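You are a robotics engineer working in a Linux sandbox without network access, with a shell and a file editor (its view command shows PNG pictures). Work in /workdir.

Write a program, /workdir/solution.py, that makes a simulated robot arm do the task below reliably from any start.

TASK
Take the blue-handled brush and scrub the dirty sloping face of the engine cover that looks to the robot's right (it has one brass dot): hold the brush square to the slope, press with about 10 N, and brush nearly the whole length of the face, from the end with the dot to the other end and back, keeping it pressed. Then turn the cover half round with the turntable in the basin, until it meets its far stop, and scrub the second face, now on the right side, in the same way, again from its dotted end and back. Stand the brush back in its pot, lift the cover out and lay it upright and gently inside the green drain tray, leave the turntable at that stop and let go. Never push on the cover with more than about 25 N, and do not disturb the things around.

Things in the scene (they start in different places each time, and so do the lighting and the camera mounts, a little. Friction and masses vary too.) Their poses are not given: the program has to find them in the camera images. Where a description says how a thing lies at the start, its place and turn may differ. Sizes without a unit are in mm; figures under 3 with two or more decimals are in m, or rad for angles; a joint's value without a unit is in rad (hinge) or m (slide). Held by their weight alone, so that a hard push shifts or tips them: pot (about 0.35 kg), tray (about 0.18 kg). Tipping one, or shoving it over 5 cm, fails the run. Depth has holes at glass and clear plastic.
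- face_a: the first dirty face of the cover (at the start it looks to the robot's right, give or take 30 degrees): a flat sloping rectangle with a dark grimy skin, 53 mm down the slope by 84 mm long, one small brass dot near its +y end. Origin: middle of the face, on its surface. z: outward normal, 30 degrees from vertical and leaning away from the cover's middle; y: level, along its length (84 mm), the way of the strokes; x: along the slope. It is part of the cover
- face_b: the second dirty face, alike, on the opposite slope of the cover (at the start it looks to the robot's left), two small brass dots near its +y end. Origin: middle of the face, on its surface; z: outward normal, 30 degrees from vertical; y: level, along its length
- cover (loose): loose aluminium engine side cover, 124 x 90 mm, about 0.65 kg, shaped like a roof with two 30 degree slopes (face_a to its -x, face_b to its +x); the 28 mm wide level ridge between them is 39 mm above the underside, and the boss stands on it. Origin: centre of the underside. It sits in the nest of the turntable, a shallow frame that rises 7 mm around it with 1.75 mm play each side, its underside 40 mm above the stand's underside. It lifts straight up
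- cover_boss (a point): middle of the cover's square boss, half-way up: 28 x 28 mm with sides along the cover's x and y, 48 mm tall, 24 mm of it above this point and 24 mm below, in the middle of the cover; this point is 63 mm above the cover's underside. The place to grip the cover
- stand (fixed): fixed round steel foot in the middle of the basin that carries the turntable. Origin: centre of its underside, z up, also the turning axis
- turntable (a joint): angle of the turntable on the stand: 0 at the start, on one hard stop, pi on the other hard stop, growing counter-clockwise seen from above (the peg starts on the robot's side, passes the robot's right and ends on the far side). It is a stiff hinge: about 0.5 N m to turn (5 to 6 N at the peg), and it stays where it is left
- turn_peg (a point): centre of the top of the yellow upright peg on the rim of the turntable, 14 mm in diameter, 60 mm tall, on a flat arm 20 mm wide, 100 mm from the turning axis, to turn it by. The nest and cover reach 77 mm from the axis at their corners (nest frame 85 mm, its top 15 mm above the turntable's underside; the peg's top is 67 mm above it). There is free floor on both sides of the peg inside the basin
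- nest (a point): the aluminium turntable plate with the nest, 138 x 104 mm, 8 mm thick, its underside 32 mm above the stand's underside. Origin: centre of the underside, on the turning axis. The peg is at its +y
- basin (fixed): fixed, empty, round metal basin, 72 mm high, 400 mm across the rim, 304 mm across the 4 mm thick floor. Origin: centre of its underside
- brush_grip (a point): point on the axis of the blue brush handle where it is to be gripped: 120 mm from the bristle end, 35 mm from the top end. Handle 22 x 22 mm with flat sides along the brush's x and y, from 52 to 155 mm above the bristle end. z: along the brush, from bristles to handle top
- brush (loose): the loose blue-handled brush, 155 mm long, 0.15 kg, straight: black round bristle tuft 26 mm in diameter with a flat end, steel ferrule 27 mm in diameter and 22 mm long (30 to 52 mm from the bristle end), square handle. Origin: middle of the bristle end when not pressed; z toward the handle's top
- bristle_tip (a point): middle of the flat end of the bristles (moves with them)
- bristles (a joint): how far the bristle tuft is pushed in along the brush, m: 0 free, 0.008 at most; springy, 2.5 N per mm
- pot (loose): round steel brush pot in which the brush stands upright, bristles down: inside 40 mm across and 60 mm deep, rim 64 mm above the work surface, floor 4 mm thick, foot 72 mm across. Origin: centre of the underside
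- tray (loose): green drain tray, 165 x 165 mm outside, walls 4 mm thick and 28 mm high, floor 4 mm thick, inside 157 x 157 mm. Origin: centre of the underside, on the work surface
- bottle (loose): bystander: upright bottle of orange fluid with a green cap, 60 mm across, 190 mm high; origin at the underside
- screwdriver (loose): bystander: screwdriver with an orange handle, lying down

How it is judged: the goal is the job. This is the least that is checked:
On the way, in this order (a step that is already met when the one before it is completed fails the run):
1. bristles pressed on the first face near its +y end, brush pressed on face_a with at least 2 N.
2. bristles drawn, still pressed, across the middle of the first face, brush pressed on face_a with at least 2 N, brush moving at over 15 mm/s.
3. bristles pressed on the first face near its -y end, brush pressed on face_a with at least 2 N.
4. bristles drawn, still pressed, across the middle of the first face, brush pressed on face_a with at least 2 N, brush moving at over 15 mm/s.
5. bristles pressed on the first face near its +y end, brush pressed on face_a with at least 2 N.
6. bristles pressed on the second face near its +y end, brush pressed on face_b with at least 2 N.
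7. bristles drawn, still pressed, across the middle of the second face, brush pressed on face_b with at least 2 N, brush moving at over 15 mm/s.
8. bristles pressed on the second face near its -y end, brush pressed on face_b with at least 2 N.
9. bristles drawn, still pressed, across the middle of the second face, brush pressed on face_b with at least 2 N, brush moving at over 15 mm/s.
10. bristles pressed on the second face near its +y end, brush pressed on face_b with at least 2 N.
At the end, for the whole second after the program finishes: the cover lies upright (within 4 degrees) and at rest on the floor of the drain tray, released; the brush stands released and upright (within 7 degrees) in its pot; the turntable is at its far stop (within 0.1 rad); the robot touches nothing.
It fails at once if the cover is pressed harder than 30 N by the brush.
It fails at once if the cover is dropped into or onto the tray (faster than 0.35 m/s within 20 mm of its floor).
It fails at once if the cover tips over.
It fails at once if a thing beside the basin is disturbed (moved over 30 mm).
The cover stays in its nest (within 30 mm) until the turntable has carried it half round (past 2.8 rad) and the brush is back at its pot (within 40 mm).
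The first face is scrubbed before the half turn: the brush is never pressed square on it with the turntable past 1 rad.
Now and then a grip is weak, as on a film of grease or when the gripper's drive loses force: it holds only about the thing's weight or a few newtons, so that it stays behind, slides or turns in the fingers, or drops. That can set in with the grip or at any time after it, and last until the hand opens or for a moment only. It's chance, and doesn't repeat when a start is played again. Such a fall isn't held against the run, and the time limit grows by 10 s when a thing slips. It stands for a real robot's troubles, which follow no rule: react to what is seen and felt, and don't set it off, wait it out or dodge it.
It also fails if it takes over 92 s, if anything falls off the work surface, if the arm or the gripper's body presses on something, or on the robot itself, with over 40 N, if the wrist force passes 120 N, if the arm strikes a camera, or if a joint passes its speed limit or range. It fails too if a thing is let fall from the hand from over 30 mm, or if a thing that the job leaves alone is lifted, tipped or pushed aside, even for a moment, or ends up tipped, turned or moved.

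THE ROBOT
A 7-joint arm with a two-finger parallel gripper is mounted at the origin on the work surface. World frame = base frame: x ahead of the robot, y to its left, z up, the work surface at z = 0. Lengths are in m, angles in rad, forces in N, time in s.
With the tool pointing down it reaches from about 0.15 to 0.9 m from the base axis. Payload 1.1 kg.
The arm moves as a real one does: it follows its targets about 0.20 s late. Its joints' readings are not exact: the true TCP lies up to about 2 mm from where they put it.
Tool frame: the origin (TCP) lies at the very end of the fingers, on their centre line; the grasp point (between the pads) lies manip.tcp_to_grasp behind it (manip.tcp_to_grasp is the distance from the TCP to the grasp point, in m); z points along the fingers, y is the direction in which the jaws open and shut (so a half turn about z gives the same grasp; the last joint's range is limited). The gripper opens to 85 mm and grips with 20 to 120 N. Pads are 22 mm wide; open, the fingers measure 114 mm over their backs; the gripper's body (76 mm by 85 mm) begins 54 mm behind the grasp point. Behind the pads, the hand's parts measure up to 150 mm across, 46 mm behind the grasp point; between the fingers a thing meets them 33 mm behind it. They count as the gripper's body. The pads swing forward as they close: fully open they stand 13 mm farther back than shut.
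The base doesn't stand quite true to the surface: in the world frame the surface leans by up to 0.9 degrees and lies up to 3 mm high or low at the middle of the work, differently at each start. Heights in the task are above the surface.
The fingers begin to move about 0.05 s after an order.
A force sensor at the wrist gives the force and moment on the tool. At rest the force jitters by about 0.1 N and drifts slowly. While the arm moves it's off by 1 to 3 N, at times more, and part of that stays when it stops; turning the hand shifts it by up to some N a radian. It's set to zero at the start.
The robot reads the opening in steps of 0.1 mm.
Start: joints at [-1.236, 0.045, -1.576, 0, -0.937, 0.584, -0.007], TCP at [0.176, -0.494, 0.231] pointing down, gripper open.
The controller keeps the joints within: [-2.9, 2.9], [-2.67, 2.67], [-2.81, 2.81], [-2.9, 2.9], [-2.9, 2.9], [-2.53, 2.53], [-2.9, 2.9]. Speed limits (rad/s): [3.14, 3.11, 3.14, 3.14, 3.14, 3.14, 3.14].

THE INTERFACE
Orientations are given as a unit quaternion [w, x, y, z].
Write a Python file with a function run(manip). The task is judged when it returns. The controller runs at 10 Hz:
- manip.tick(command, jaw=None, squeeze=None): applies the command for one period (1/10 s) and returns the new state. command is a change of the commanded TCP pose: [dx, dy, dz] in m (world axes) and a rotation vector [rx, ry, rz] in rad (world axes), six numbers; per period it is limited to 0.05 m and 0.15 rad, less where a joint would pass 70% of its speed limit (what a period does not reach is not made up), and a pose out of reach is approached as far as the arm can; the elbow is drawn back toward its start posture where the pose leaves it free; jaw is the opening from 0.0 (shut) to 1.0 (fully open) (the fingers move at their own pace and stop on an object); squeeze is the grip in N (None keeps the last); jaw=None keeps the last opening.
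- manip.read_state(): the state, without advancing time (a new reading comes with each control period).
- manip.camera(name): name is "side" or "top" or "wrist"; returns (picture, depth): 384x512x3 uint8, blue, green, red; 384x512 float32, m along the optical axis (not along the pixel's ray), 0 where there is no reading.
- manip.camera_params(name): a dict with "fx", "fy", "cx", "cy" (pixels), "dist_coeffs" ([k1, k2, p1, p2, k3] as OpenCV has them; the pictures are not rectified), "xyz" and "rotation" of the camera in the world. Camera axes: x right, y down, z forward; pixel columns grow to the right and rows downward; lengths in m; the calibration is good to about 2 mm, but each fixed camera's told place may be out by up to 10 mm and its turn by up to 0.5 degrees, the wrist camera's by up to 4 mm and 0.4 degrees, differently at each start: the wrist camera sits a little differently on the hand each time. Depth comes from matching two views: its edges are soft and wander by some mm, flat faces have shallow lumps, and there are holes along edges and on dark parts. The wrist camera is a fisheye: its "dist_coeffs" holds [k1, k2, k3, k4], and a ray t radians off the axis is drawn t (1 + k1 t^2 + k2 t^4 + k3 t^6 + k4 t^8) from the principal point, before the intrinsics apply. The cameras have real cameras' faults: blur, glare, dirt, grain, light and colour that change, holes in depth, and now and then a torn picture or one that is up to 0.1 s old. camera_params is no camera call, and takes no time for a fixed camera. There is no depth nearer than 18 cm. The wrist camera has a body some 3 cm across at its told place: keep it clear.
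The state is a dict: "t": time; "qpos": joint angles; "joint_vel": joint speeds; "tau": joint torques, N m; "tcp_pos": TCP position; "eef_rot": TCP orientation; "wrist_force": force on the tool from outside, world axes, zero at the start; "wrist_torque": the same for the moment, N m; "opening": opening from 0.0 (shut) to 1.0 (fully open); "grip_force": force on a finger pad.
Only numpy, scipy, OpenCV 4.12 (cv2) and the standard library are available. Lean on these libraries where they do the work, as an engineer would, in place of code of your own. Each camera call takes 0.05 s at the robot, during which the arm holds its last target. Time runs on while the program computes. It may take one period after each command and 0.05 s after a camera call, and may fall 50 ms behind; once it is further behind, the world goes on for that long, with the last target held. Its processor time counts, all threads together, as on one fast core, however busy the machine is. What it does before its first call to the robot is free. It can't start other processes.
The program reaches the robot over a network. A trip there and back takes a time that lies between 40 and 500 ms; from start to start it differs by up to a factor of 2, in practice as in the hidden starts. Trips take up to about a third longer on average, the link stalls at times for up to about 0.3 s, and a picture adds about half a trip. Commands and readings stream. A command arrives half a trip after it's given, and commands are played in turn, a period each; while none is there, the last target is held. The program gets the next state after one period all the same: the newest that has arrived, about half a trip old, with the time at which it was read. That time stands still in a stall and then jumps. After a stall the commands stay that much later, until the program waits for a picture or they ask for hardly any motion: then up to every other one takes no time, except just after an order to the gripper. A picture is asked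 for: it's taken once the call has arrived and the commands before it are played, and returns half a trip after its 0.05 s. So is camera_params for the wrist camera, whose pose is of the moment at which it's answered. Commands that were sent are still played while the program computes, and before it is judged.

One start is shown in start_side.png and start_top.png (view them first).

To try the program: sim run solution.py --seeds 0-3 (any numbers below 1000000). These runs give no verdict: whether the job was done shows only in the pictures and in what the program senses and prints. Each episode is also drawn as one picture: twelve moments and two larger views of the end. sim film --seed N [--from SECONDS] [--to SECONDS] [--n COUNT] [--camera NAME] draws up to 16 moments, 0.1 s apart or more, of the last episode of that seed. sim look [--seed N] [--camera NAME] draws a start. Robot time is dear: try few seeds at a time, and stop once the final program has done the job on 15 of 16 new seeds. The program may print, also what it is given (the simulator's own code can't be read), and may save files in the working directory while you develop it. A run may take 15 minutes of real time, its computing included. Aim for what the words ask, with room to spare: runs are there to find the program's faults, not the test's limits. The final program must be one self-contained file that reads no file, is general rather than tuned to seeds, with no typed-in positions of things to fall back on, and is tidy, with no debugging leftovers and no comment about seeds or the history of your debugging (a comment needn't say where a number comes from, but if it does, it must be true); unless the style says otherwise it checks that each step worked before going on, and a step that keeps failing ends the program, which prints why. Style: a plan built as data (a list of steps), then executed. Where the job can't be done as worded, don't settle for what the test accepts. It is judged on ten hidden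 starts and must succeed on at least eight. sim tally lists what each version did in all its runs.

View /workdir/start_side.png

View /workdir/start_top.png

```bash
cd /workdir; ls -la; sim --help; sim run --help; sim look --help; sim film --help; nproc; python3 -V
```

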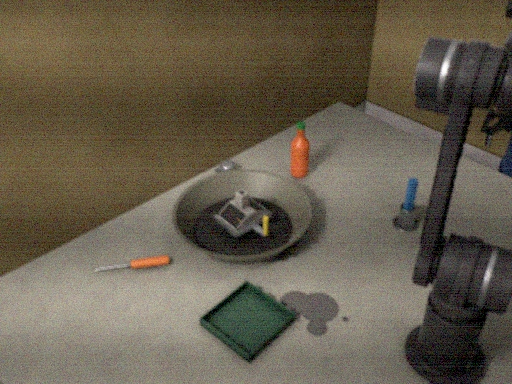

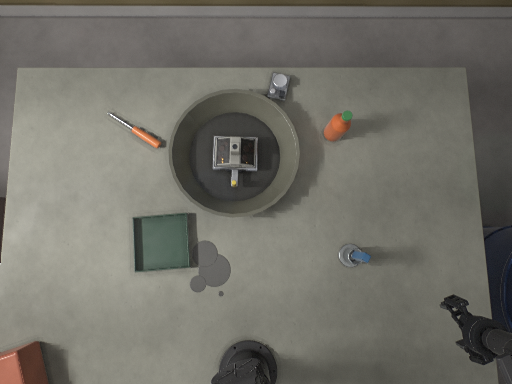

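```text
total 660
drwxr-xr-x  3 agent agent   4096 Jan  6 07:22 .
drwxr-xr-x 23 root  root    4096 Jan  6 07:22 ..
drwxr-xr-x  2 agent agent   4096 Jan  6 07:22 pics
-rw-r--r--  1 agent agent 429862 Jan  1  1970 start_side.png
-rw-r--r--  1 agent agent 231555 Jan  1  1970 start_top.png
usage: sim [-h] {run,look,film,tally} ...

positional arguments:
  {run,look,film,tally}

options:
  -h, --help            show this help message and exit
usage: sim run [-h] [--seeds SEEDS] [--film] program

positional arguments:
  program

options:
  -h, --help     show this help message and exit
  --seeds SEEDS
  --film
usage: sim look [-h] [--seed SEED] [--camera CAMERA]

options:
  -h, --help       show this help message and exit
  --seed SEED
  --camera CAMERA
usage: sim film [-h] [--seed SEED] [--from START] [--to STOP] [--n N]
                [--camera CAMERA]

options:
  -h, --help       show this help message and exit
  --seed SEED
  --from START
  --to STOP
  --n N
  --camera CAMERA
4
Python 3.13.15
```

```bash
cd /workdir; for s in 1 2 3 4 5 6; do sim look --seed $s --camera top; done; sim look --seed 1 --camera wrist; sim look --seed 1; ls pics; sim tally; python3 -c "import cv2,scipy,numpy;print(cv2.__version__,scipy.__version__,numpy.__version__)"; python3 -c "import matplotlib"
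```

```text
picture: /workdir/pics/look_1.png
picture: /workdir/pics/look_2.png
picture: /workdir/pics/look_3.png
picture: /workdir/pics/look_4.png
picture: /workdir/pics/look_5.png
picture: /workdir/pics/look_6.png
picture: /workdir/pics/look_7.png
picture: /workdir/pics/look_8.png
look_1.png
look_2.png
look_3.png
look_4.png
look_5.png
look_6.png
look_7.png
look_8.png
no runs yet
4.12.0 1.16.1 2.3.5
Traceback (most recent call last):
  File "<string>", line 1, in <module>
    import matplotlib
ModuleNotFoundError: No module named 'matplotlib'
```

```bash
cd /workdir; python3 -c "
import cv2,numpy as np
im=[cv2.imread(f'pics/look_{i}.png') for i in range(1,9)]
print([i.shape for i in im])
im=[cv2.resize(i,(512,384)) for i in im]
cv2.imwrite('m.png',np.vstack([np.hstack(im[0:3]),np.hstack(im[3:6]),np.hstack(im[6:8]+[im[0]*0])]))"
```

View /workdir/m.png

```text
[(384, 512, 3), (384, 512, 3), (384, 512, 3), (384, 512, 3), (384, 512, 3), (384, 512, 3), (384, 512, 3), (384, 512, 3)]
```

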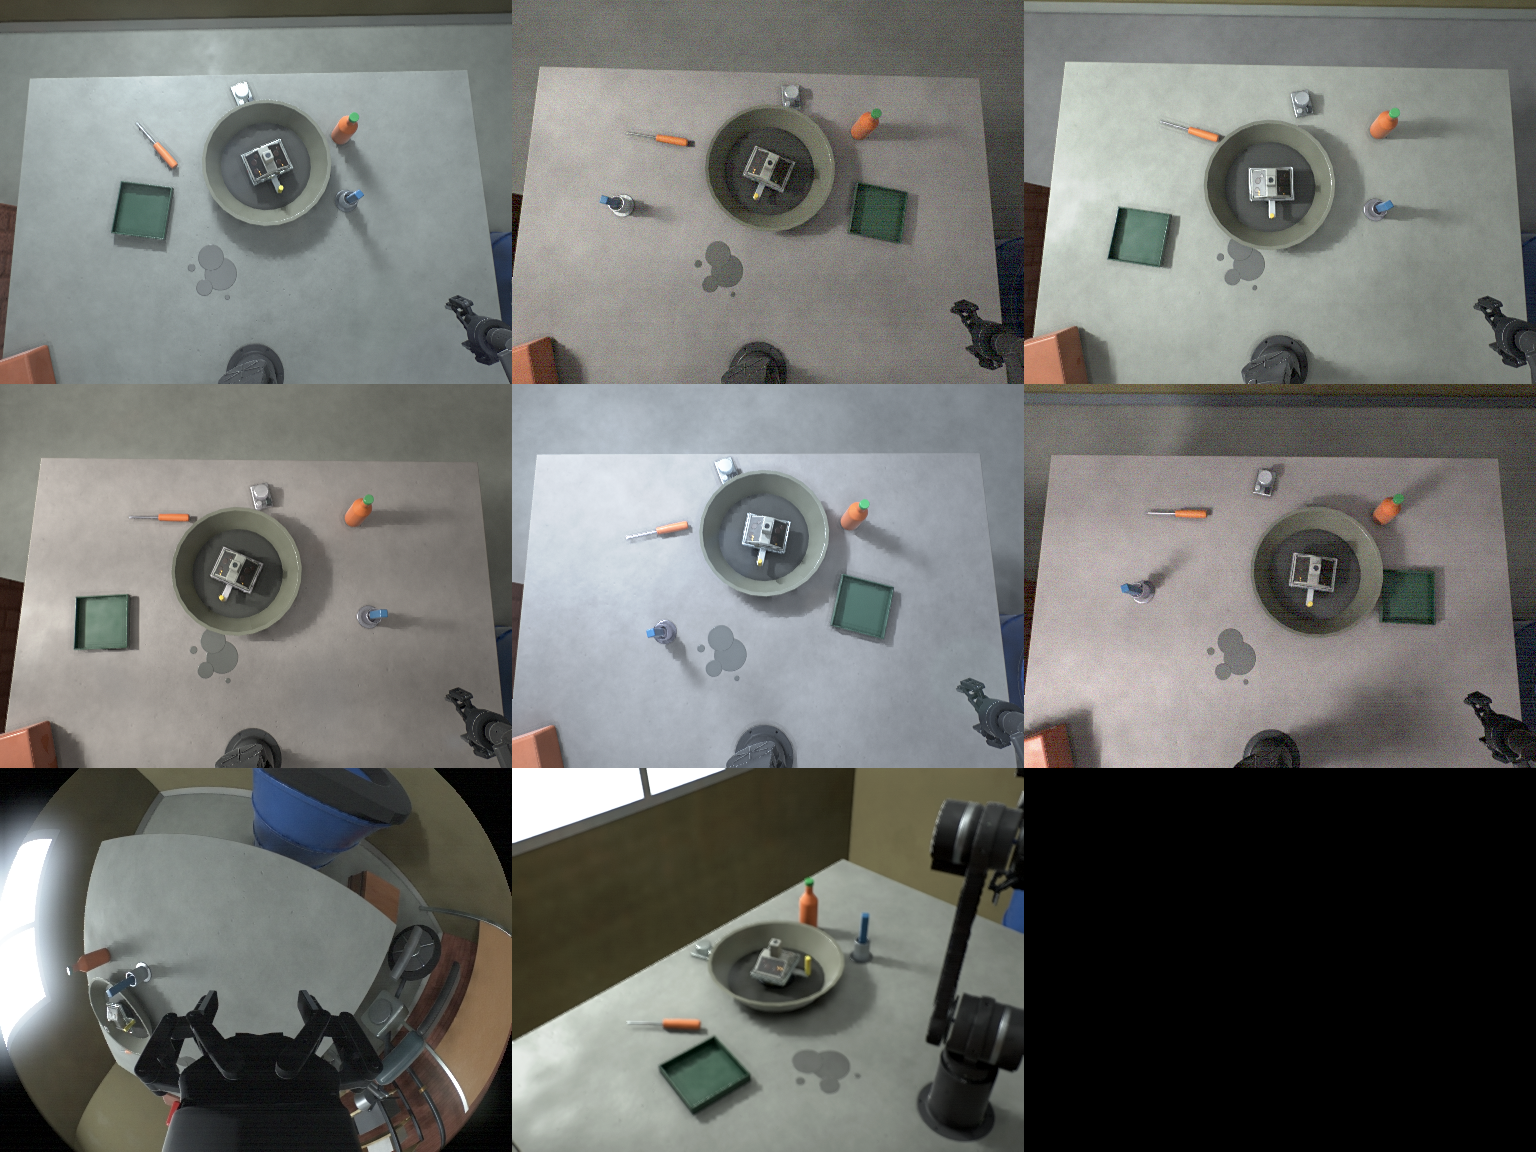

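```bash
cd /workdir; mkdir -p data; cat > probe0.py <<'E'
import numpy as np, pickle, time, os
def run(m):
    s=m.read_state(); print(s, m.tcp_to_grasp, [a for a in dir(m) if not a.startswith('_')])
    out={'s':s}
    for n in ['top','side','wrist']:
        p=m.camera_params(n); print(n,p)
        out[n]=(p,[m.camera(n) for _ in range(3)])
        print(m.read_state()['t'], m.tick([0]*6)['t'])
    pickle.dump(out,open('/workdir/data/p0_%d.pkl'%len([f for f in os.listdir('/workdir/data') if f.startswith('p0')]),'wb'))
E
sim run probe0.py --seeds 2; ls data
```

```text
seed 2: ran (2.67 s)
  peaks (forces smoothed over 0.04 s; joint_speed as a share of its limit): {'wrist_N': 0.04, 'joint_speed': 0.0}
  printed:
    {'t': 0.0, 'qpos': array([-1.23549021e+00,  4.51993427e-02, -1.57653790e+00,  8.31433533e-05,
           -9.36938690e-01,  5.84407750e-01, -7.49919561e-03]), 'joint_vel': array([ 0.00139949,  0.00081967,  0.00093657, -0.00176695,  0.00100333,
            0.00035847,  0.000587  ]), 'tau': array([-1.87520422e-01, -2.26509322e+01,  2.14104481e+01, -7.37577611e-01,
            1.57294832e+00, -1.36692134e-02, -4.89591586e-03]), 'tcp_pos': array([ 0.17633984, -0.49403165,  0.23058596]), 'eef_rot': array([-4.67832361e-04,  8.17351155e-01, -5.76139333e-01, -5.81935672e-04]), 'wrist_force': array([0., 0., 0.]), 'wrist_torque': array([ 0.00158071,  0.00824666, -0.00449144]), 'grip_force': 0.0, 'opening': 1.000117096018735} 0.0187 ['MotionError', 'camera', 'camera_params', 'read_state', 'tcp_to_grasp', 'tick']
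    top {'fx': 391.672, 'fy': 391.672, 'cx': 253.02800000000002, 'cy': 173.652, 'dist_coeffs': array([0., 0., 0., 0., 0.]), 'xyz': array([0.36268849, 0.0044892 , 1.25080708]), 'rotation': array([-0.06256279,  0.70916734, -0.69843758,  0.07316093])}
    0.3167 0.4167
    side {'fx': 565.84, 'fy': 565.84, 'cx': 263.1, 'cy': 198.62, 'dist_coeffs': array([0.0956, 0.    , 0.    , 0.    , 0.    ]), 'xyz': array([-0.30124681,  0.85103432,  1.12322854]), 'rotation': array([ 0.17046118, -0.35079109,  0.8333081 , -0.39177317])}
    0.75 0.85
    wrist {'fx': 143.30666666666667, 'fy': 143.30666666666667, 'cx': 255.57999999999998, 'cy': 194.58266666666665, 'dist_coeffs': array([ 0.07211, -0.02799,  0.00284, -0.0004 ]), 'xyz': array([ 0.20664485, -0.56640056,  0.37253529]), 'rotation': array([-0.02655287, -0.16813456,  0.97320584,  0.15458364])}
    1.225 1.325
seed 2 drawn, picture: /workdir/pics/film_1_2.png
1 run
p0_0.pkl
```

```bash
cd /workdir; cat > v0.py <<'E'
import pickle,numpy as np,cv2
from scipy.spatial.transform import Rotation as Ro
def R(q): return Ro.from_quat([*q[1:],q[0]]).as_matrix()
d=pickle.load(open('data/p0_0.pkl','rb'))
s=d['s'];Rt=R(s['eef_rot']);p=d['wrist'][0]
np.set_printoptions(precision=4,suppress=True)
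print(Rt, Rt.T@(p['xyz']-s['tcp_pos']),Rt.T@R(p['rotation']))
p,ims=d['top']
v,u=np.mgrid[:384,:512]
rows=[]
for im,z in ims[:2]:
    P=np.dstack([(u-p['cx'])/p['fx']*z,(v-p['cy'])/p['fy']*z,z])@R(p['rotation']).T+p['xyz']
    h=cv2.applyColorMap(np.clip((P[...,2]+.02)/.16*255,0,255).astype('u1'),cv2.COLORMAP_TURBO);h[z==0]=0
    rows.append(np.hstack([cv2.resize(x[60:280,80:420],None,fx=2.4,fy=2.4,interpolation=0) for x in (im,h)]))
    print(P[260:320,100:400,2].mean(),P[260:320,100:400,2].std())
cv2.imwrite('m.png',np.vstack(rows))
E
python3 v0.py
```

View /workdir/m.png

View /workdir/pics/film_1_2.png

```text
[[ 0.3361 -0.9418 -0.0004]
 [-0.9418 -0.3361  0.0014]
 [-0.0015 -0.0001 -1.    ]] [ 0.0781 -0.0042 -0.1421] [[-0.0007 -0.9513 -0.3084]
 [ 1.     -0.0006 -0.0004]
 [ 0.0002 -0.3084  0.9513]]
0.004916540330168459 0.07852371568500938
0.004915646102076437 0.07907769876513927
```

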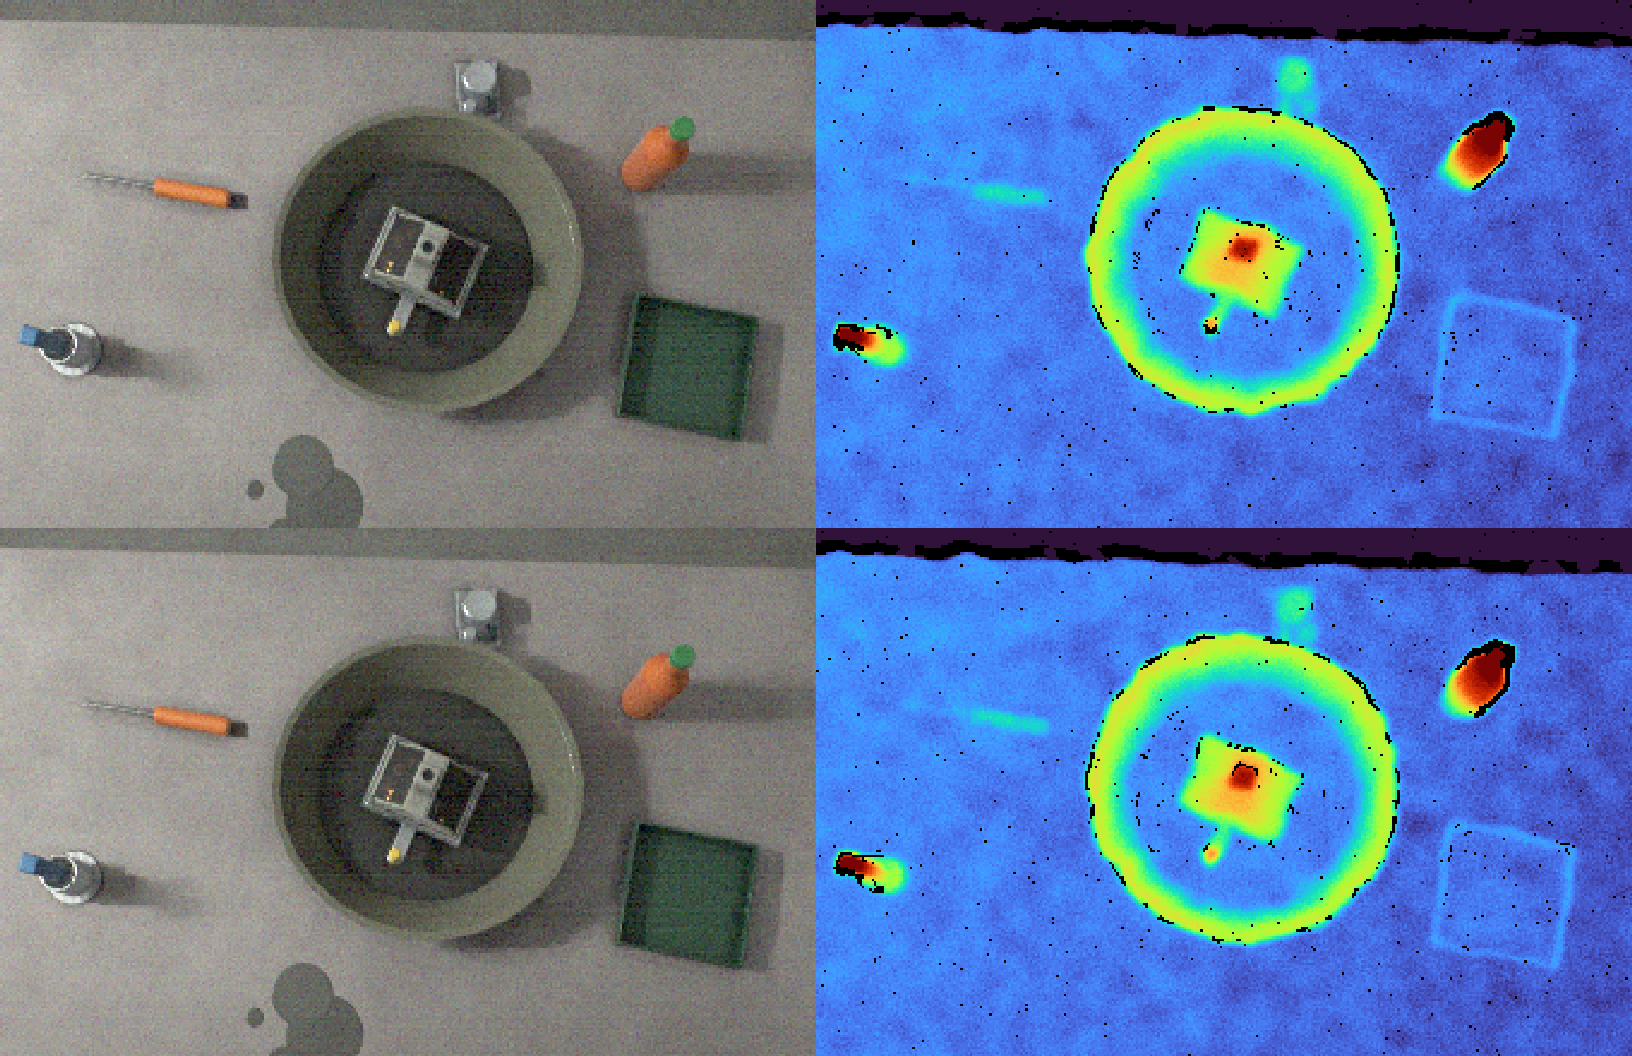

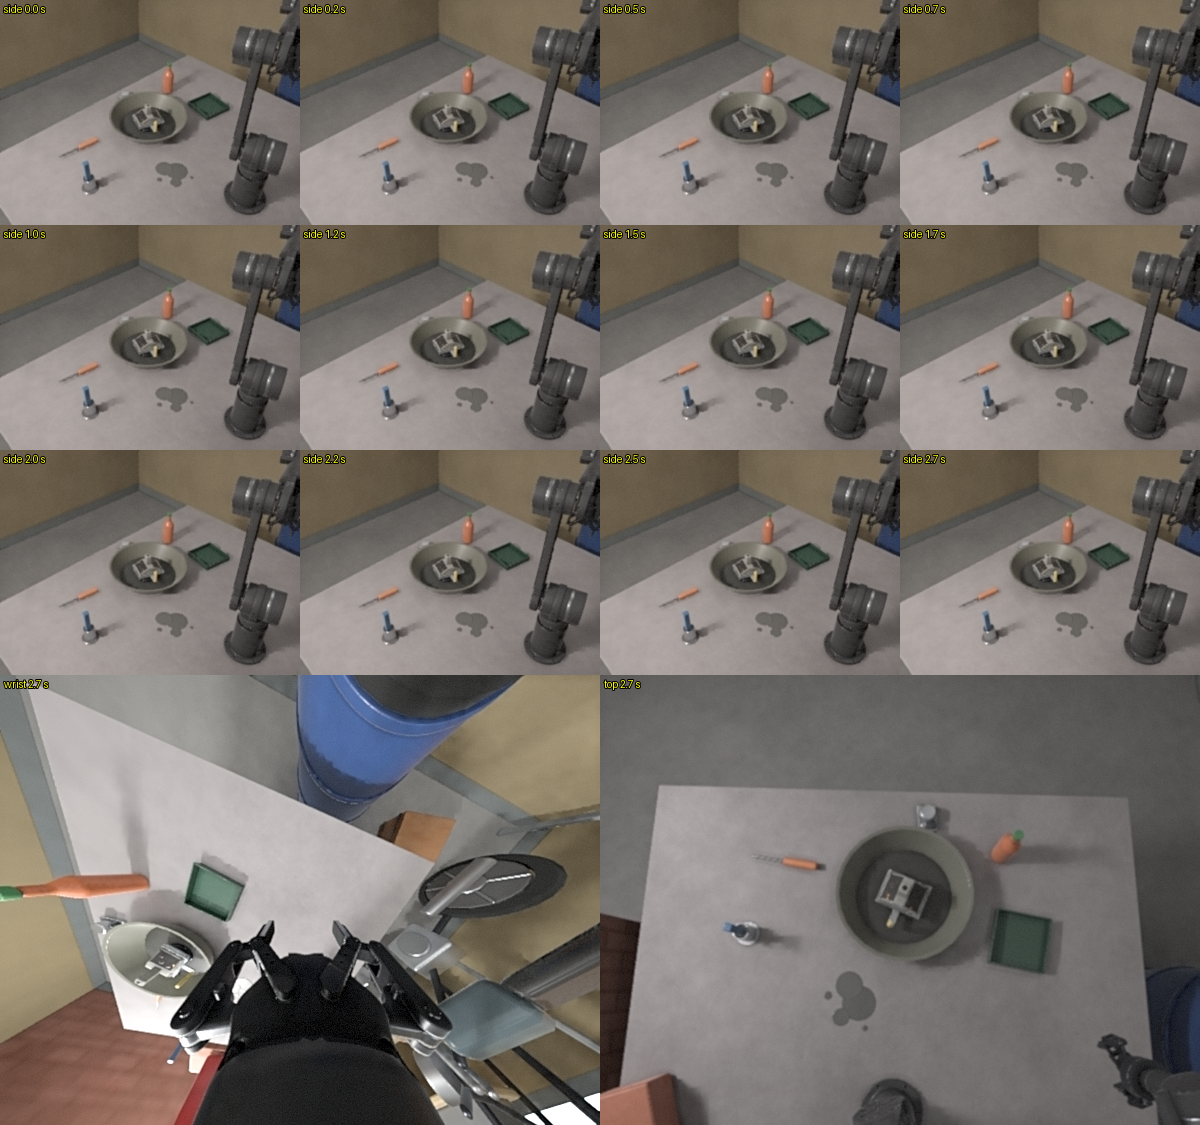

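```bash
cd /workdir; cat > rec.py <<'E'
# development-only recorder, appended to a program
import pickle as _pk, os as _os, time as _time
class _Rec:
    def __init__(s,m): s.m=m; s.log=[]; s.tcp_to_grasp=m.tcp_to_grasp; s.MotionError=m.MotionError
    def tick(s,c,jaw=None,squeeze=None):
        r=s.m.tick(c,jaw=jaw,squeeze=squeeze); s.log.append(('tick',np.array(c),jaw,squeeze,r)); return r
    def read_state(s):
        r=s.m.read_state(); s.log.append(('state',r)); return r
    def camera(s,n):
        r=s.m.camera(n); s.log.append(('cam',n,r,s.m.read_state())); return r
    def camera_params(s,n):
        r=s.m.camera_params(n); s.log.append(('par',n,r)); return r
_run=run
def run(m):
    r=_Rec(m)
    try: _run(r)
    finally:
        i=0
        while True:
            try: f=open('/workdir/data/r%03d.pkl'%i,'xb'); break
            except FileExistsError: i+=1
        _pk.dump(r.log,f); f.close(); print('log',i)
E
cat > probe1.py <<'E'
import numpy as np, cv2
from scipy.spatial.transform import Rotation as Ro
def R(q): return Ro.from_quat([*q[1:],q[0]]).as_matrix()
def down(yaw):
    c,s=np.cos(yaw),np.sin(yaw); return np.array([[c,s,0],[s,-c,0],[0,0,-1.]])
def run(m):
    s=m.read_state(); st={'p':s['tcp_pos'].copy(),'R':R(s['eef_rot'])}
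    p=m.camera_params('top'); im,z=m.camera('top')
    v,u=np.mgrid[:384,:512]
    P=np.dstack([(u-p['cx'])/p['fx']*z,(v-p['cy'])/p['fy']*z,z])@R(p['rotation']).T+p['xyz']
    ok=(z>0)&(P[...,0]>.15)&(P[...,0]<.9)&(abs(P[...,1])<.6)
    tab=ok&(abs(P[...,2])<.02); A=np.dstack([P[...,:2],z*0+1]); h=P[...,2]-A@np.linalg.lstsq(A[tab],P[tab][:,2])[0]
    f=cv2.GaussianBlur(im,(3,3),0).astype(float); f/=np.median(f[tab],0)
    b,g,r=f.transpose(2,0,1)
    blue=ok&(b>1.5*r)&(h>.08)&(h<.17)
    brush=np.median(P[blue],0)
    boss=np.median(P[ok&(h>.11)&(h<.14)&(abs(b-r)<.15*g)&(abs(P[...,1])<.2)&(P[...,0]>.4)],0)
    tray=np.median(P[ok&(g>1.3*r)&(g>1.05*b)&(h<.04)&(h>-.01)],0)
    print(brush,boss,tray)
    def move(p,Rm,v=.3,w=1.2):
        d=np.array(p)-st['p']; rv=Ro.from_matrix(Rm@st['R'].T).as_rotvec()
        n=int(max(np.linalg.norm(d)/v,np.linalg.norm(rv)/w)*10*1.3)+3
        k=np.minimum(np.minimum(np.arange(1,n+1),np.arange(n,0,-1)),3.);k/=k.sum()
        for a in k: m.tick(np.r_[d*a,rv*a])
        st['p']=np.array(p);st['R']=Rm
    def wait(n,**k):
        for _ in range(n): s=m.tick([0]*6,**k)
        return s
    def shot():
        s=wait(8); print(s['t'],s['tcp_pos']-st['p'],s['qpos'].round(2),s['wrist_force'].round(1)); m.camera('wrist');m.camera('wrist'); m.camera_params('wrist')
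    def look(c,z,yaw,off=.06):
        Rm=down(yaw); move(np.r_[c[:2],z]-Rm[:,0]*off,Rm); shot()
    shot()
    look(boss,.23,-np.pi/2)
    look(boss,.18,-np.pi/2)
    look(boss,.18,0)
    look(boss,.18,np.pi/2)
    look(boss,.23,np.pi/2,0)
    a=np.arctan2(brush[1],brush[0])
    look(brush,.23,a,.06)
    look(brush,.21,a,.0)
    look(brush,.21,a+1.57,.0)
    look(brush,.21,a+1.57,.12)
    look(tray,.23,0)
E
cat probe1.py rec.py > p.py; sim run p.py --seeds 2
```

```text
seed 2: ran (30.62 s, 0.05 s of it while the program computed)
  peaks (forces smoothed over 0.04 s; joint_speed as a share of its limit): {'wrist_N': 0.86, 'joint_speed': 0.29}
  printed:
    [0.49669176 0.43598873 0.15369296] [ 0.61147195 -0.02504966  0.12533234] [ 0.49278561 -0.37809182  0.00292208]
    0.9417 [-3.05578053e-06 -4.69101443e-07  3.93248475e-07] [-1.24  0.05 -1.58  0.   -0.94  0.58 -0.01] [-0.   0.1  0.1]
    5.2083 [-4.48682305e-05 -5.55150901e-04  7.52487275e-04] [ 0.05  0.25 -1.36 -0.   -0.87  0.66  1.62] [-0.  -0.4  0.2]
    6.7833 [ 0.00020751 -0.00041987  0.00098606] [ 0.05  0.27 -1.43 -0.   -0.84  0.59  1.62] [-0.  -0.7 -0.2]
    9.8583 [ 0.00018661 -0.00093079  0.00062424] [-0.05  0.14 -1.59 -0.   -0.88  0.54 -0.05] [0.  0.1 0. ]
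    12.9333 [-4.80964049e-05 -3.96184402e-04  6.42329662e-04] [-0.15  0.29 -1.42  0.   -0.84  0.6  -1.72] [-0.6 -0.3  0. ]
    14.6 [ 4.05686119e-05 -4.33267287e-04  5.62403195e-04] [-0.05  0.25 -1.36  0.   -0.87  0.66 -1.62] [ 0.   0.2 -0.1]
    17.8667 [ 4.72502559e-05 -5.74533787e-04  7.62802558e-04] [ 0.71  0.22 -1.39  0.   -0.88  0.65 -0.01] [0.2 0.2 0. ]
    19.425 [ 2.93223108e-05 -4.38075188e-04  9.03781266e-04] [ 0.71  0.37 -1.26 -0.   -0.83  0.69 -0.01] [-0.2  0.1 -0.2]
    22.6 [ 0.00012968 -0.0003535   0.00071862] [ 0.71  0.37 -1.26 -0.   -0.83  0.69 -1.58] [-0.4 -0.1 -0. ]
    24.4667 [-8.05372099e-05 -1.38929796e-04  7.15373750e-04] [ 0.53  0.39 -1.23  0.   -0.82  0.7  -1.76] [-0.2 -0.2  0.1]
    28.95 [3.55249676e-04 6.60698706e-05 7.14432768e-04] [-0.73  0.16 -1.46  0.   -0.9   0.62 -0.73] [ 0.1 -0.   0.3]
    log 0
seed 2 drawn, picture: /workdir/pics/film_2_2.png
1 run
```

```bash
cd /workdir; ls . data; cat > lib.py <<'E'
import pickle,numpy as np,cv2
from scipy.spatial.transform import Rotation as Ro
np.set_printoptions(precision=4,suppress=True,linewidth=170)
def R(q): return Ro.from_quat([*q[1:],q[0]]).as_matrix()
def load(i): return pickle.load(open('/workdir/data/r%03d.pkl'%i,'rb'))
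def shots(log,name='wrist'):
    out=[];pend=[]
    for e in log:
        if e[0]=='cam' and e[1]==name: pend.append(e)
        if e[0]=='par' and e[1]==name and pend: out.append((e[2],[p[2] for p in pend],pend[-1][3])); pend=[]
    return out
def hm(h,lo,hi): 
    return cv2.applyColorMap(np.clip(np.nan_to_num((h-lo)/(hi-lo))*255,0,255).astype('u1'),cv2.COLORMAP_TURBO)
E
cat > v1.py <<'E'
from lib import *
S=shots(load(0))
for p,ims,s in S:
    Rt=R(s['eef_rot']); print(Rt.T@(p['xyz']-s['tcp_pos']),Ro.from_matrix(Rt.T@R(p['rotation'])).as_rotvec())
ims=[x[1][0][0] for x in S[1:10]]
cv2.imwrite('m.png',np.vstack([np.hstack(ims[i:i+3]) for i in (0,3,6)]))
v,u=np.mgrid[:384,:512]
rows=[]
for k,(x0,y0) in ((2,(176,90)),(6,(176,90)),(7,(176,110))):
    p,ims,s=S[k]
    x=(u-p['cx'])/p['fx'];y=(v-p['cy'])/p['fy'];r=np.hypot(x,y)
    t=np.linspace(0,1.5,500);kk=p['dist_coeffs'];th=np.interp(r,t*(1+kk[0]*t**2+kk[1]*t**4+kk[2]*t**6+kk[3]*t**8),t)
    ray=np.dstack([x/r*np.tan(th),y/r*np.tan(th),r*0+1])
    row=[ims[0][0]]
    for im,z in ims:
        P=(ray*z[...,None])@R(p['rotation']).T+p['xyz']; h=hm(P[...,2],-.01,.17);h[z==0]=0; row.append(h)
    rows.append(np.hstack([cv2.resize(a[y0:y0+130,x0:x0+160],None,fx=3.5,fy=3.5,interpolation=cv2.INTER_CUBIC) for a in row]))
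cv2.imwrite('m2.png',np.vstack(rows))
E
python3 v1.py
```

View /workdir/m.png

View /workdir/m2.png

```text
.:
data
m.png
p.py
pics
probe0.py
probe1.py
rec.py
start_side.png
start_top.png
v0.py

data:
p0_0.pkl
r000.pkl
[ 0.0781 -0.0042 -0.1421] [-0.2458 -0.2463  1.5574]
[ 0.0781 -0.0042 -0.1421] [-0.2458 -0.2463  1.5574]
[ 0.0781 -0.0042 -0.1421] [-0.2458 -0.2463  1.5574]
[ 0.0781 -0.0042 -0.1421] [-0.2458 -0.2464  1.5574]
[ 0.0781 -0.0042 -0.1421] [-0.2458 -0.2463  1.5574]
[ 0.0781 -0.0042 -0.1421] [-0.2458 -0.2463  1.5574]
[ 0.0781 -0.0042 -0.1421] [-0.2458 -0.2463  1.5574]
[ 0.0781 -0.0042 -0.1421] [-0.2458 -0.2463  1.5574]
[ 0.0782 -0.0042 -0.1421] [-0.2457 -0.2462  1.5574]
[ 0.0781 -0.0042 -0.1421] [-0.2458 -0.2463  1.5574]
[ 0.0781 -0.0042 -0.1421] [-0.2458 -0.2463  1.5574]
```

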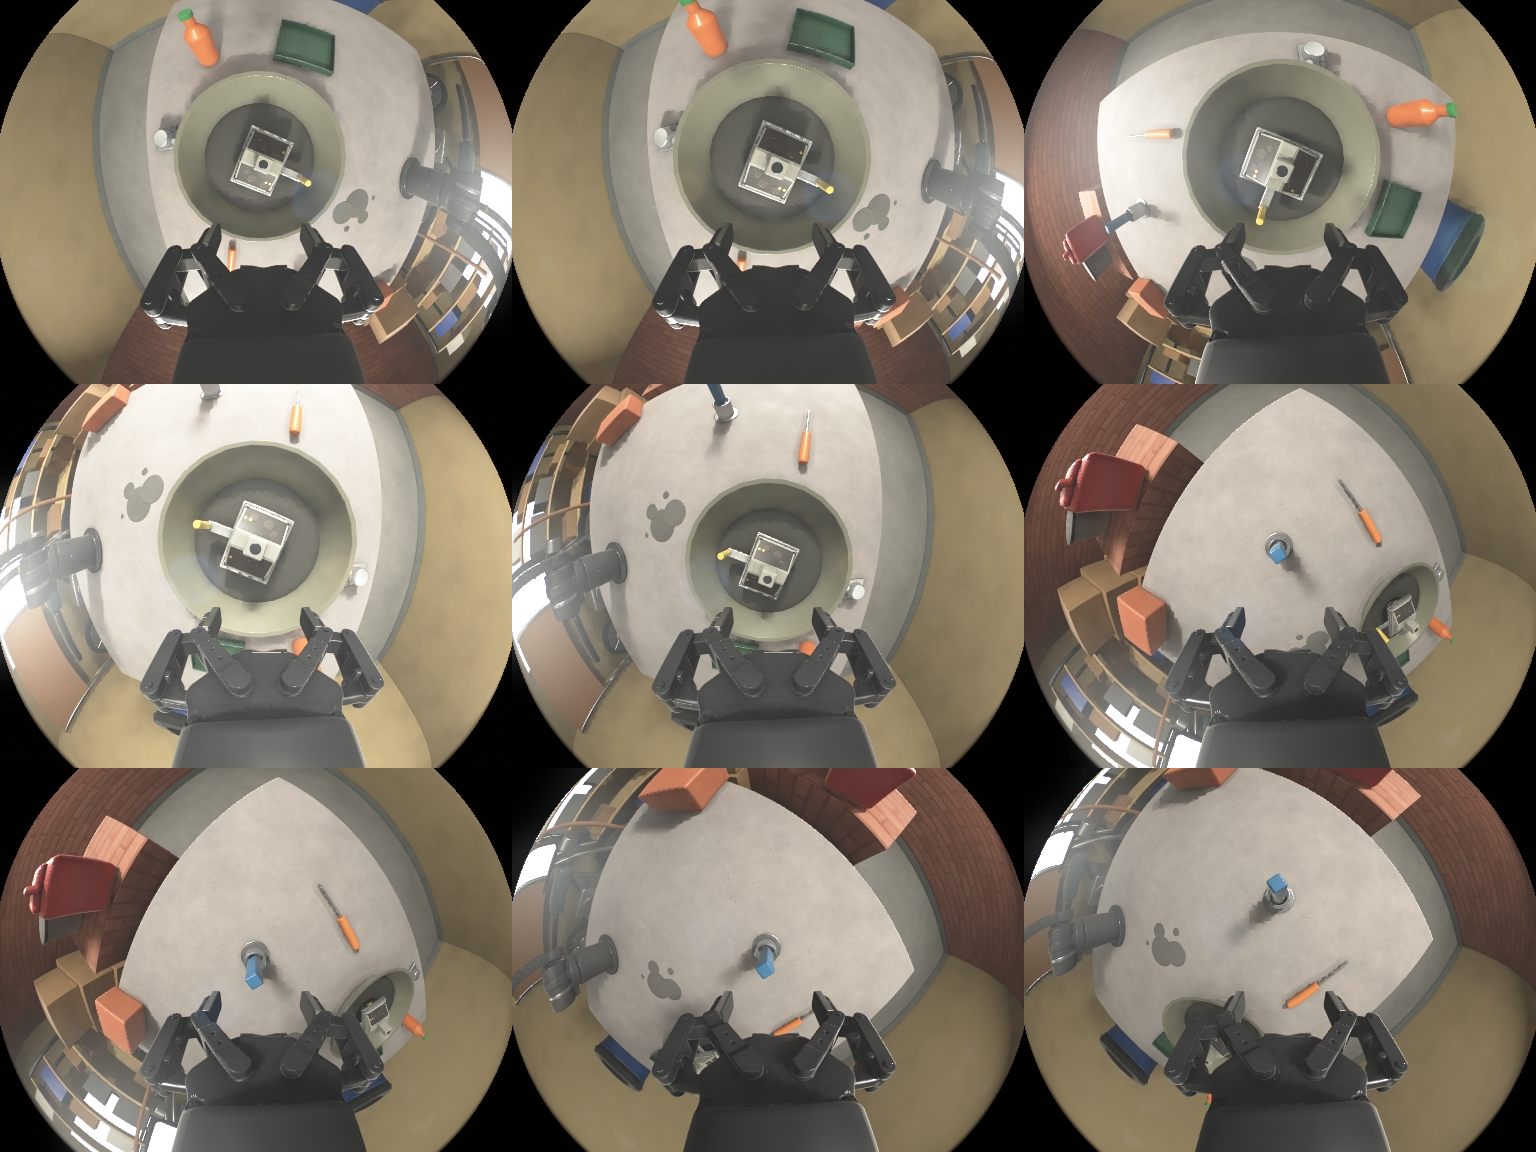

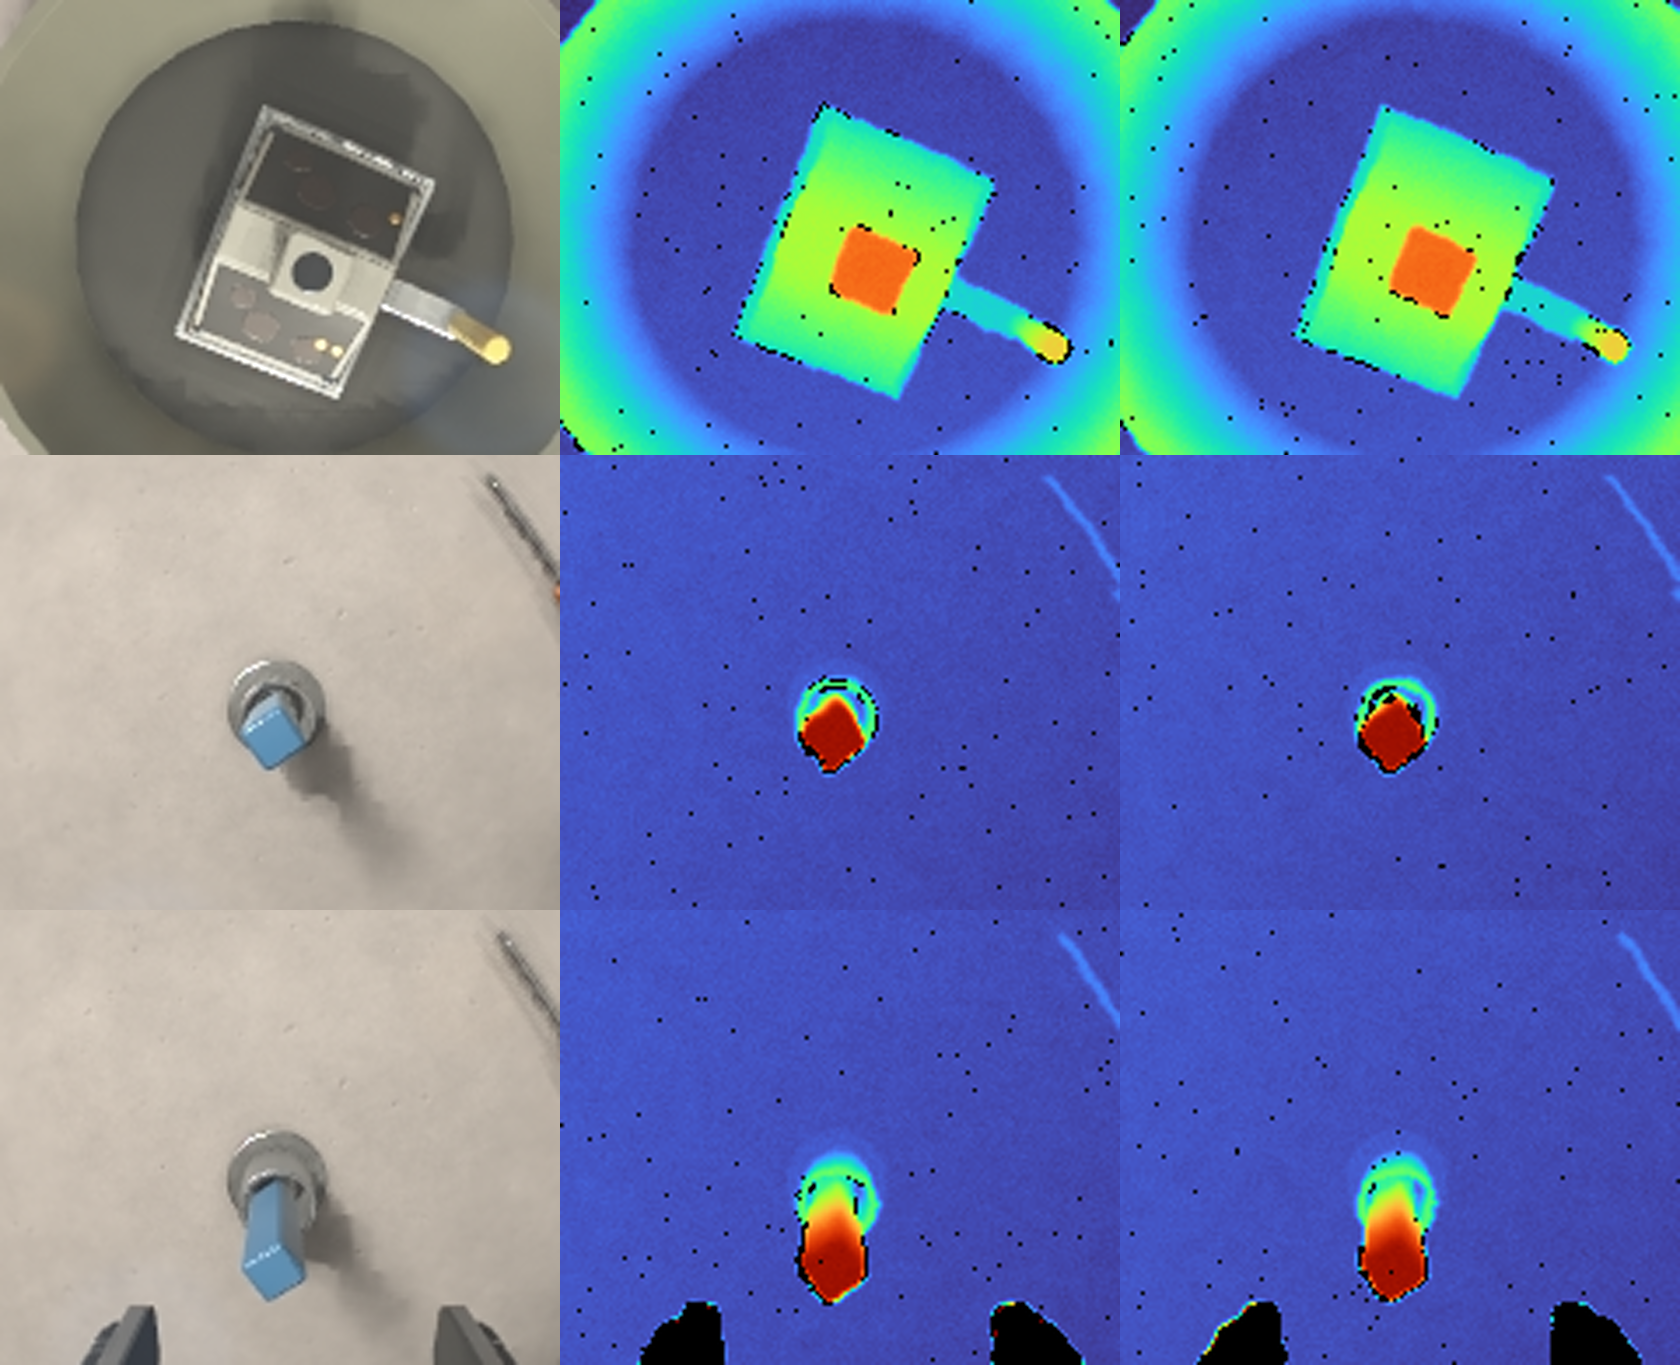

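```bash
cd /workdir; cat >> lib.py <<'E'
def rays(p):
    v,u=np.mgrid[:384,:512]
    x=(u-p['cx'])/p['fx'];y=(v-p['cy'])/p['fy'];r=np.hypot(x,y)+1e-9
    kk=p['dist_coeffs']
    if len(kk)==5: return np.dstack([x,y,r*0+1])
    t=np.linspace(0,1.5,500);th=np.interp(r,t*(1+kk[0]*t**2+kk[1]*t**4+kk[2]*t**6+kk[3]*t**8),t)
    return np.dstack([x/r*np.tan(th),y/r*np.tan(th),r*0+1])
def cloud(p,z): return (rays(p)*z[...,None])@R(p['rotation']).T+p['xyz']
E
cat > v2.py <<'E'
from lib import *
from scipy.optimize import least_squares
import time
S=shots(load(0))
def box(q,c,h):
    d=abs(q-c)-h; return np.linalg.norm(np.maximum(d,0),axis=1)+np.minimum(d.max(1),0)
def sdf(q):
    body=np.maximum(box(q,[0,0,.0195],[.062,.045,.0195]),(abs(q[:,0])-.014)*.5+(q[:,2]-.039)*.866)
    boss=box(q,[0,0,.063],[.014,.014,.024])
    nest=box(q,[0,0,-.0005],[.069,.052,.0075])
    arm=box(q,[0,.06,-.004],[.01,.05,.004])
    peg=np.maximum(np.hypot(q[:,0],q[:,1]-.1)-.007,abs(q[:,2]-.029)-.03)
    return np.min([body,boss,nest,arm,peg],0)
for p,ims,s in S[1:6]:
  for im,z in ims:
    P=cloud(p,z)[z>0]; r=np.hypot(P[:,0]-.611,P[:,1]+.025)
    T=P[(r>.22)&(r<.33)&(abs(P[:,2])<.012)&(P[:,0]<.85)]; pl=np.linalg.lstsq(np.c_[T[:,:2]-[.611,-.025],T[:,0]*0+1],T[:,2])[0]
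    F=P[(r>.1)&(r<.14)&(abs(P[:,2])<.014)]; pf=np.linalg.lstsq(np.c_[F[:,:2]-[.611,-.025],F[:,0]*0+1],F[:,2])[0]
    Q=P[(r<.125)&(P[:,2]>.035)]
    top=Q[Q[:,2]>.12]
    t=time.time()
    f=least_squares(lambda x:sdf((Q-x[:3])@Ro.from_euler('z',x[3]).as_matrix()),[.611,-.025,.044,1.2],loss='cauchy',f_scale=.001,x_scale=[1,1,1,20])
    print(pl,pf,f.x,np.median(abs(f.fun)).round(5),top[:,:2].mean(0),np.median(top[:,2]).round(4),len(Q),round(time.time()-t,3))
  q=(Q-f.x[:3])@Ro.from_euler('z',f.x[3]).as_matrix()
for x in np.arange(-.075,.076,.005): 
    m=(abs(q[:,0]-x)<.0015)&(abs(abs(q[:,1])-.028)<.008); print(round(x,3),np.median(q[m,2]).round(4) if m.any() else None,end='; ')
print()
for p,ims,s in S[6:10]:
  for im,z in ims:
    P=cloud(p,z)[z>0]; r=np.hypot(P[:,0]-.497,P[:,1]-.436)
    top=P[(r<.04)&(P[:,2]>.145)]; zt=np.median(top[:,2]); top=top[top[:,2]>zt-.003]; c=top.mean(0); w=(top[:,0]-c[0])+1j*(top[:,1]-c[1])
    rim=P[(r<.045)&(abs(P[:,2]-zt+.095)<.006)]
    print(c,len(top),np.degrees(np.angle(-(w**4).sum())/4).round(1),np.median(P[(r>.05)&(r<.08),2]).round(4),len(rim))
E
python3 v2.py
```

```text
[-0.0023  0.0153  0.0008] [-0.002   0.0166  0.0048] [ 0.6034 -0.0171  0.0438  1.1866] 0.00064 [ 0.6043 -0.0181] 0.1306 2815 0.194
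[-0.0021  0.0152  0.0009] [-0.0024  0.017   0.0049] [ 0.6031 -0.0171  0.0437  1.1889] 0.00065 [ 0.6027 -0.0178] 0.1305 2845 0.143
[-0.0028  0.0149  0.0005] [-0.0028  0.017   0.0044] [ 0.6036 -0.0176  0.0433  1.189 ] 0.00058 [ 0.6039 -0.0189] 0.13 3912 0.126
[-0.0027  0.0151  0.0006] [-0.0021  0.0165  0.0046] [ 0.6033 -0.0175  0.0435  1.1873] 0.00061 [ 0.6037 -0.0191] 0.1303 3912 0.184
[-0.0006  0.0119  0.0012] [0.001  0.0143 0.0051] [ 0.6007 -0.022   0.0438  1.1816] 0.00058 [ 0.6006 -0.0237] 0.1306 3926 0.145
[-0.0006  0.0114  0.0011] [0.001  0.0139 0.005 ] [ 0.6011 -0.0225  0.0438  1.184 ] 0.0006 [ 0.6013 -0.0245] 0.1307 3928 0.156
[0.0057 0.0136 0.0015] [0.0047 0.0161 0.0054] [ 0.6072 -0.0251  0.0441  1.1903] 0.0006 [ 0.6067 -0.0277] 0.131 4041 0.25
[0.0055 0.0135 0.0015] [0.0047 0.0158 0.0053] [ 0.6071 -0.0253  0.0441  1.1868] 0.00062 [ 0.6056 -0.0278] 0.131 4056 0.271
[0.0054 0.0124 0.0016] [0.004  0.0156 0.0054] [ 0.6076 -0.0253  0.0442  1.1907] 0.00072 [ 0.6068 -0.0286] 0.1309 2697 0.167
[0.0053 0.0122 0.0016] [0.0038 0.0151 0.0054] [ 0.6078 -0.0253  0.0442  1.1907] 0.00071 [ 0.6057 -0.0258] 0.1308 2669 0.126
-0.075 None; -0.07 -0.0036; -0.065 0.0055; -0.06 0.0106; -0.055 0.015; -0.05 0.0172; -0.045 0.0202; -0.04 0.0242; -0.035 0.0274; -0.03 0.0304; -0.025 0.0332; -0.02 0.0361; -0.015 0.0383; -0.01 0.0391; -0.005 0.0387; 0.0 0.0391; 0.005 0.0391; 0.01 0.0393; 0.015 0.0378; 0.02 0.0354; 0.025 0.0331; 0.03 0.0302; 0.035 0.0274; 0.04 0.0245; 0.045 0.0213; 0.05 0.0188; 0.055 0.0156; 0.06 0.0102; 0.065 0.0067; 0.07 -0.0041; 0.075 None; 
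[0.4831 0.4331 0.1622] 160 -11.8 0.0051 49
[0.4831 0.433  0.1624] 170 -12.3 0.0052 49
[0.4841 0.4337 0.1619] 167 -15.4 0.0051 104
[0.4846 0.4338 0.162 ] 161 -18.7 0.0051 103
[0.4858 0.4359 0.1622] 172 -14.6 0.0052 101
[0.486  0.4353 0.1621] 164 -17.8 0.0053 104
[0.4967 0.4272 0.1489] 14 28.2 0.0057 42
[0.4953 0.4263 0.1496] 14 -42.0 0.0057 61
```

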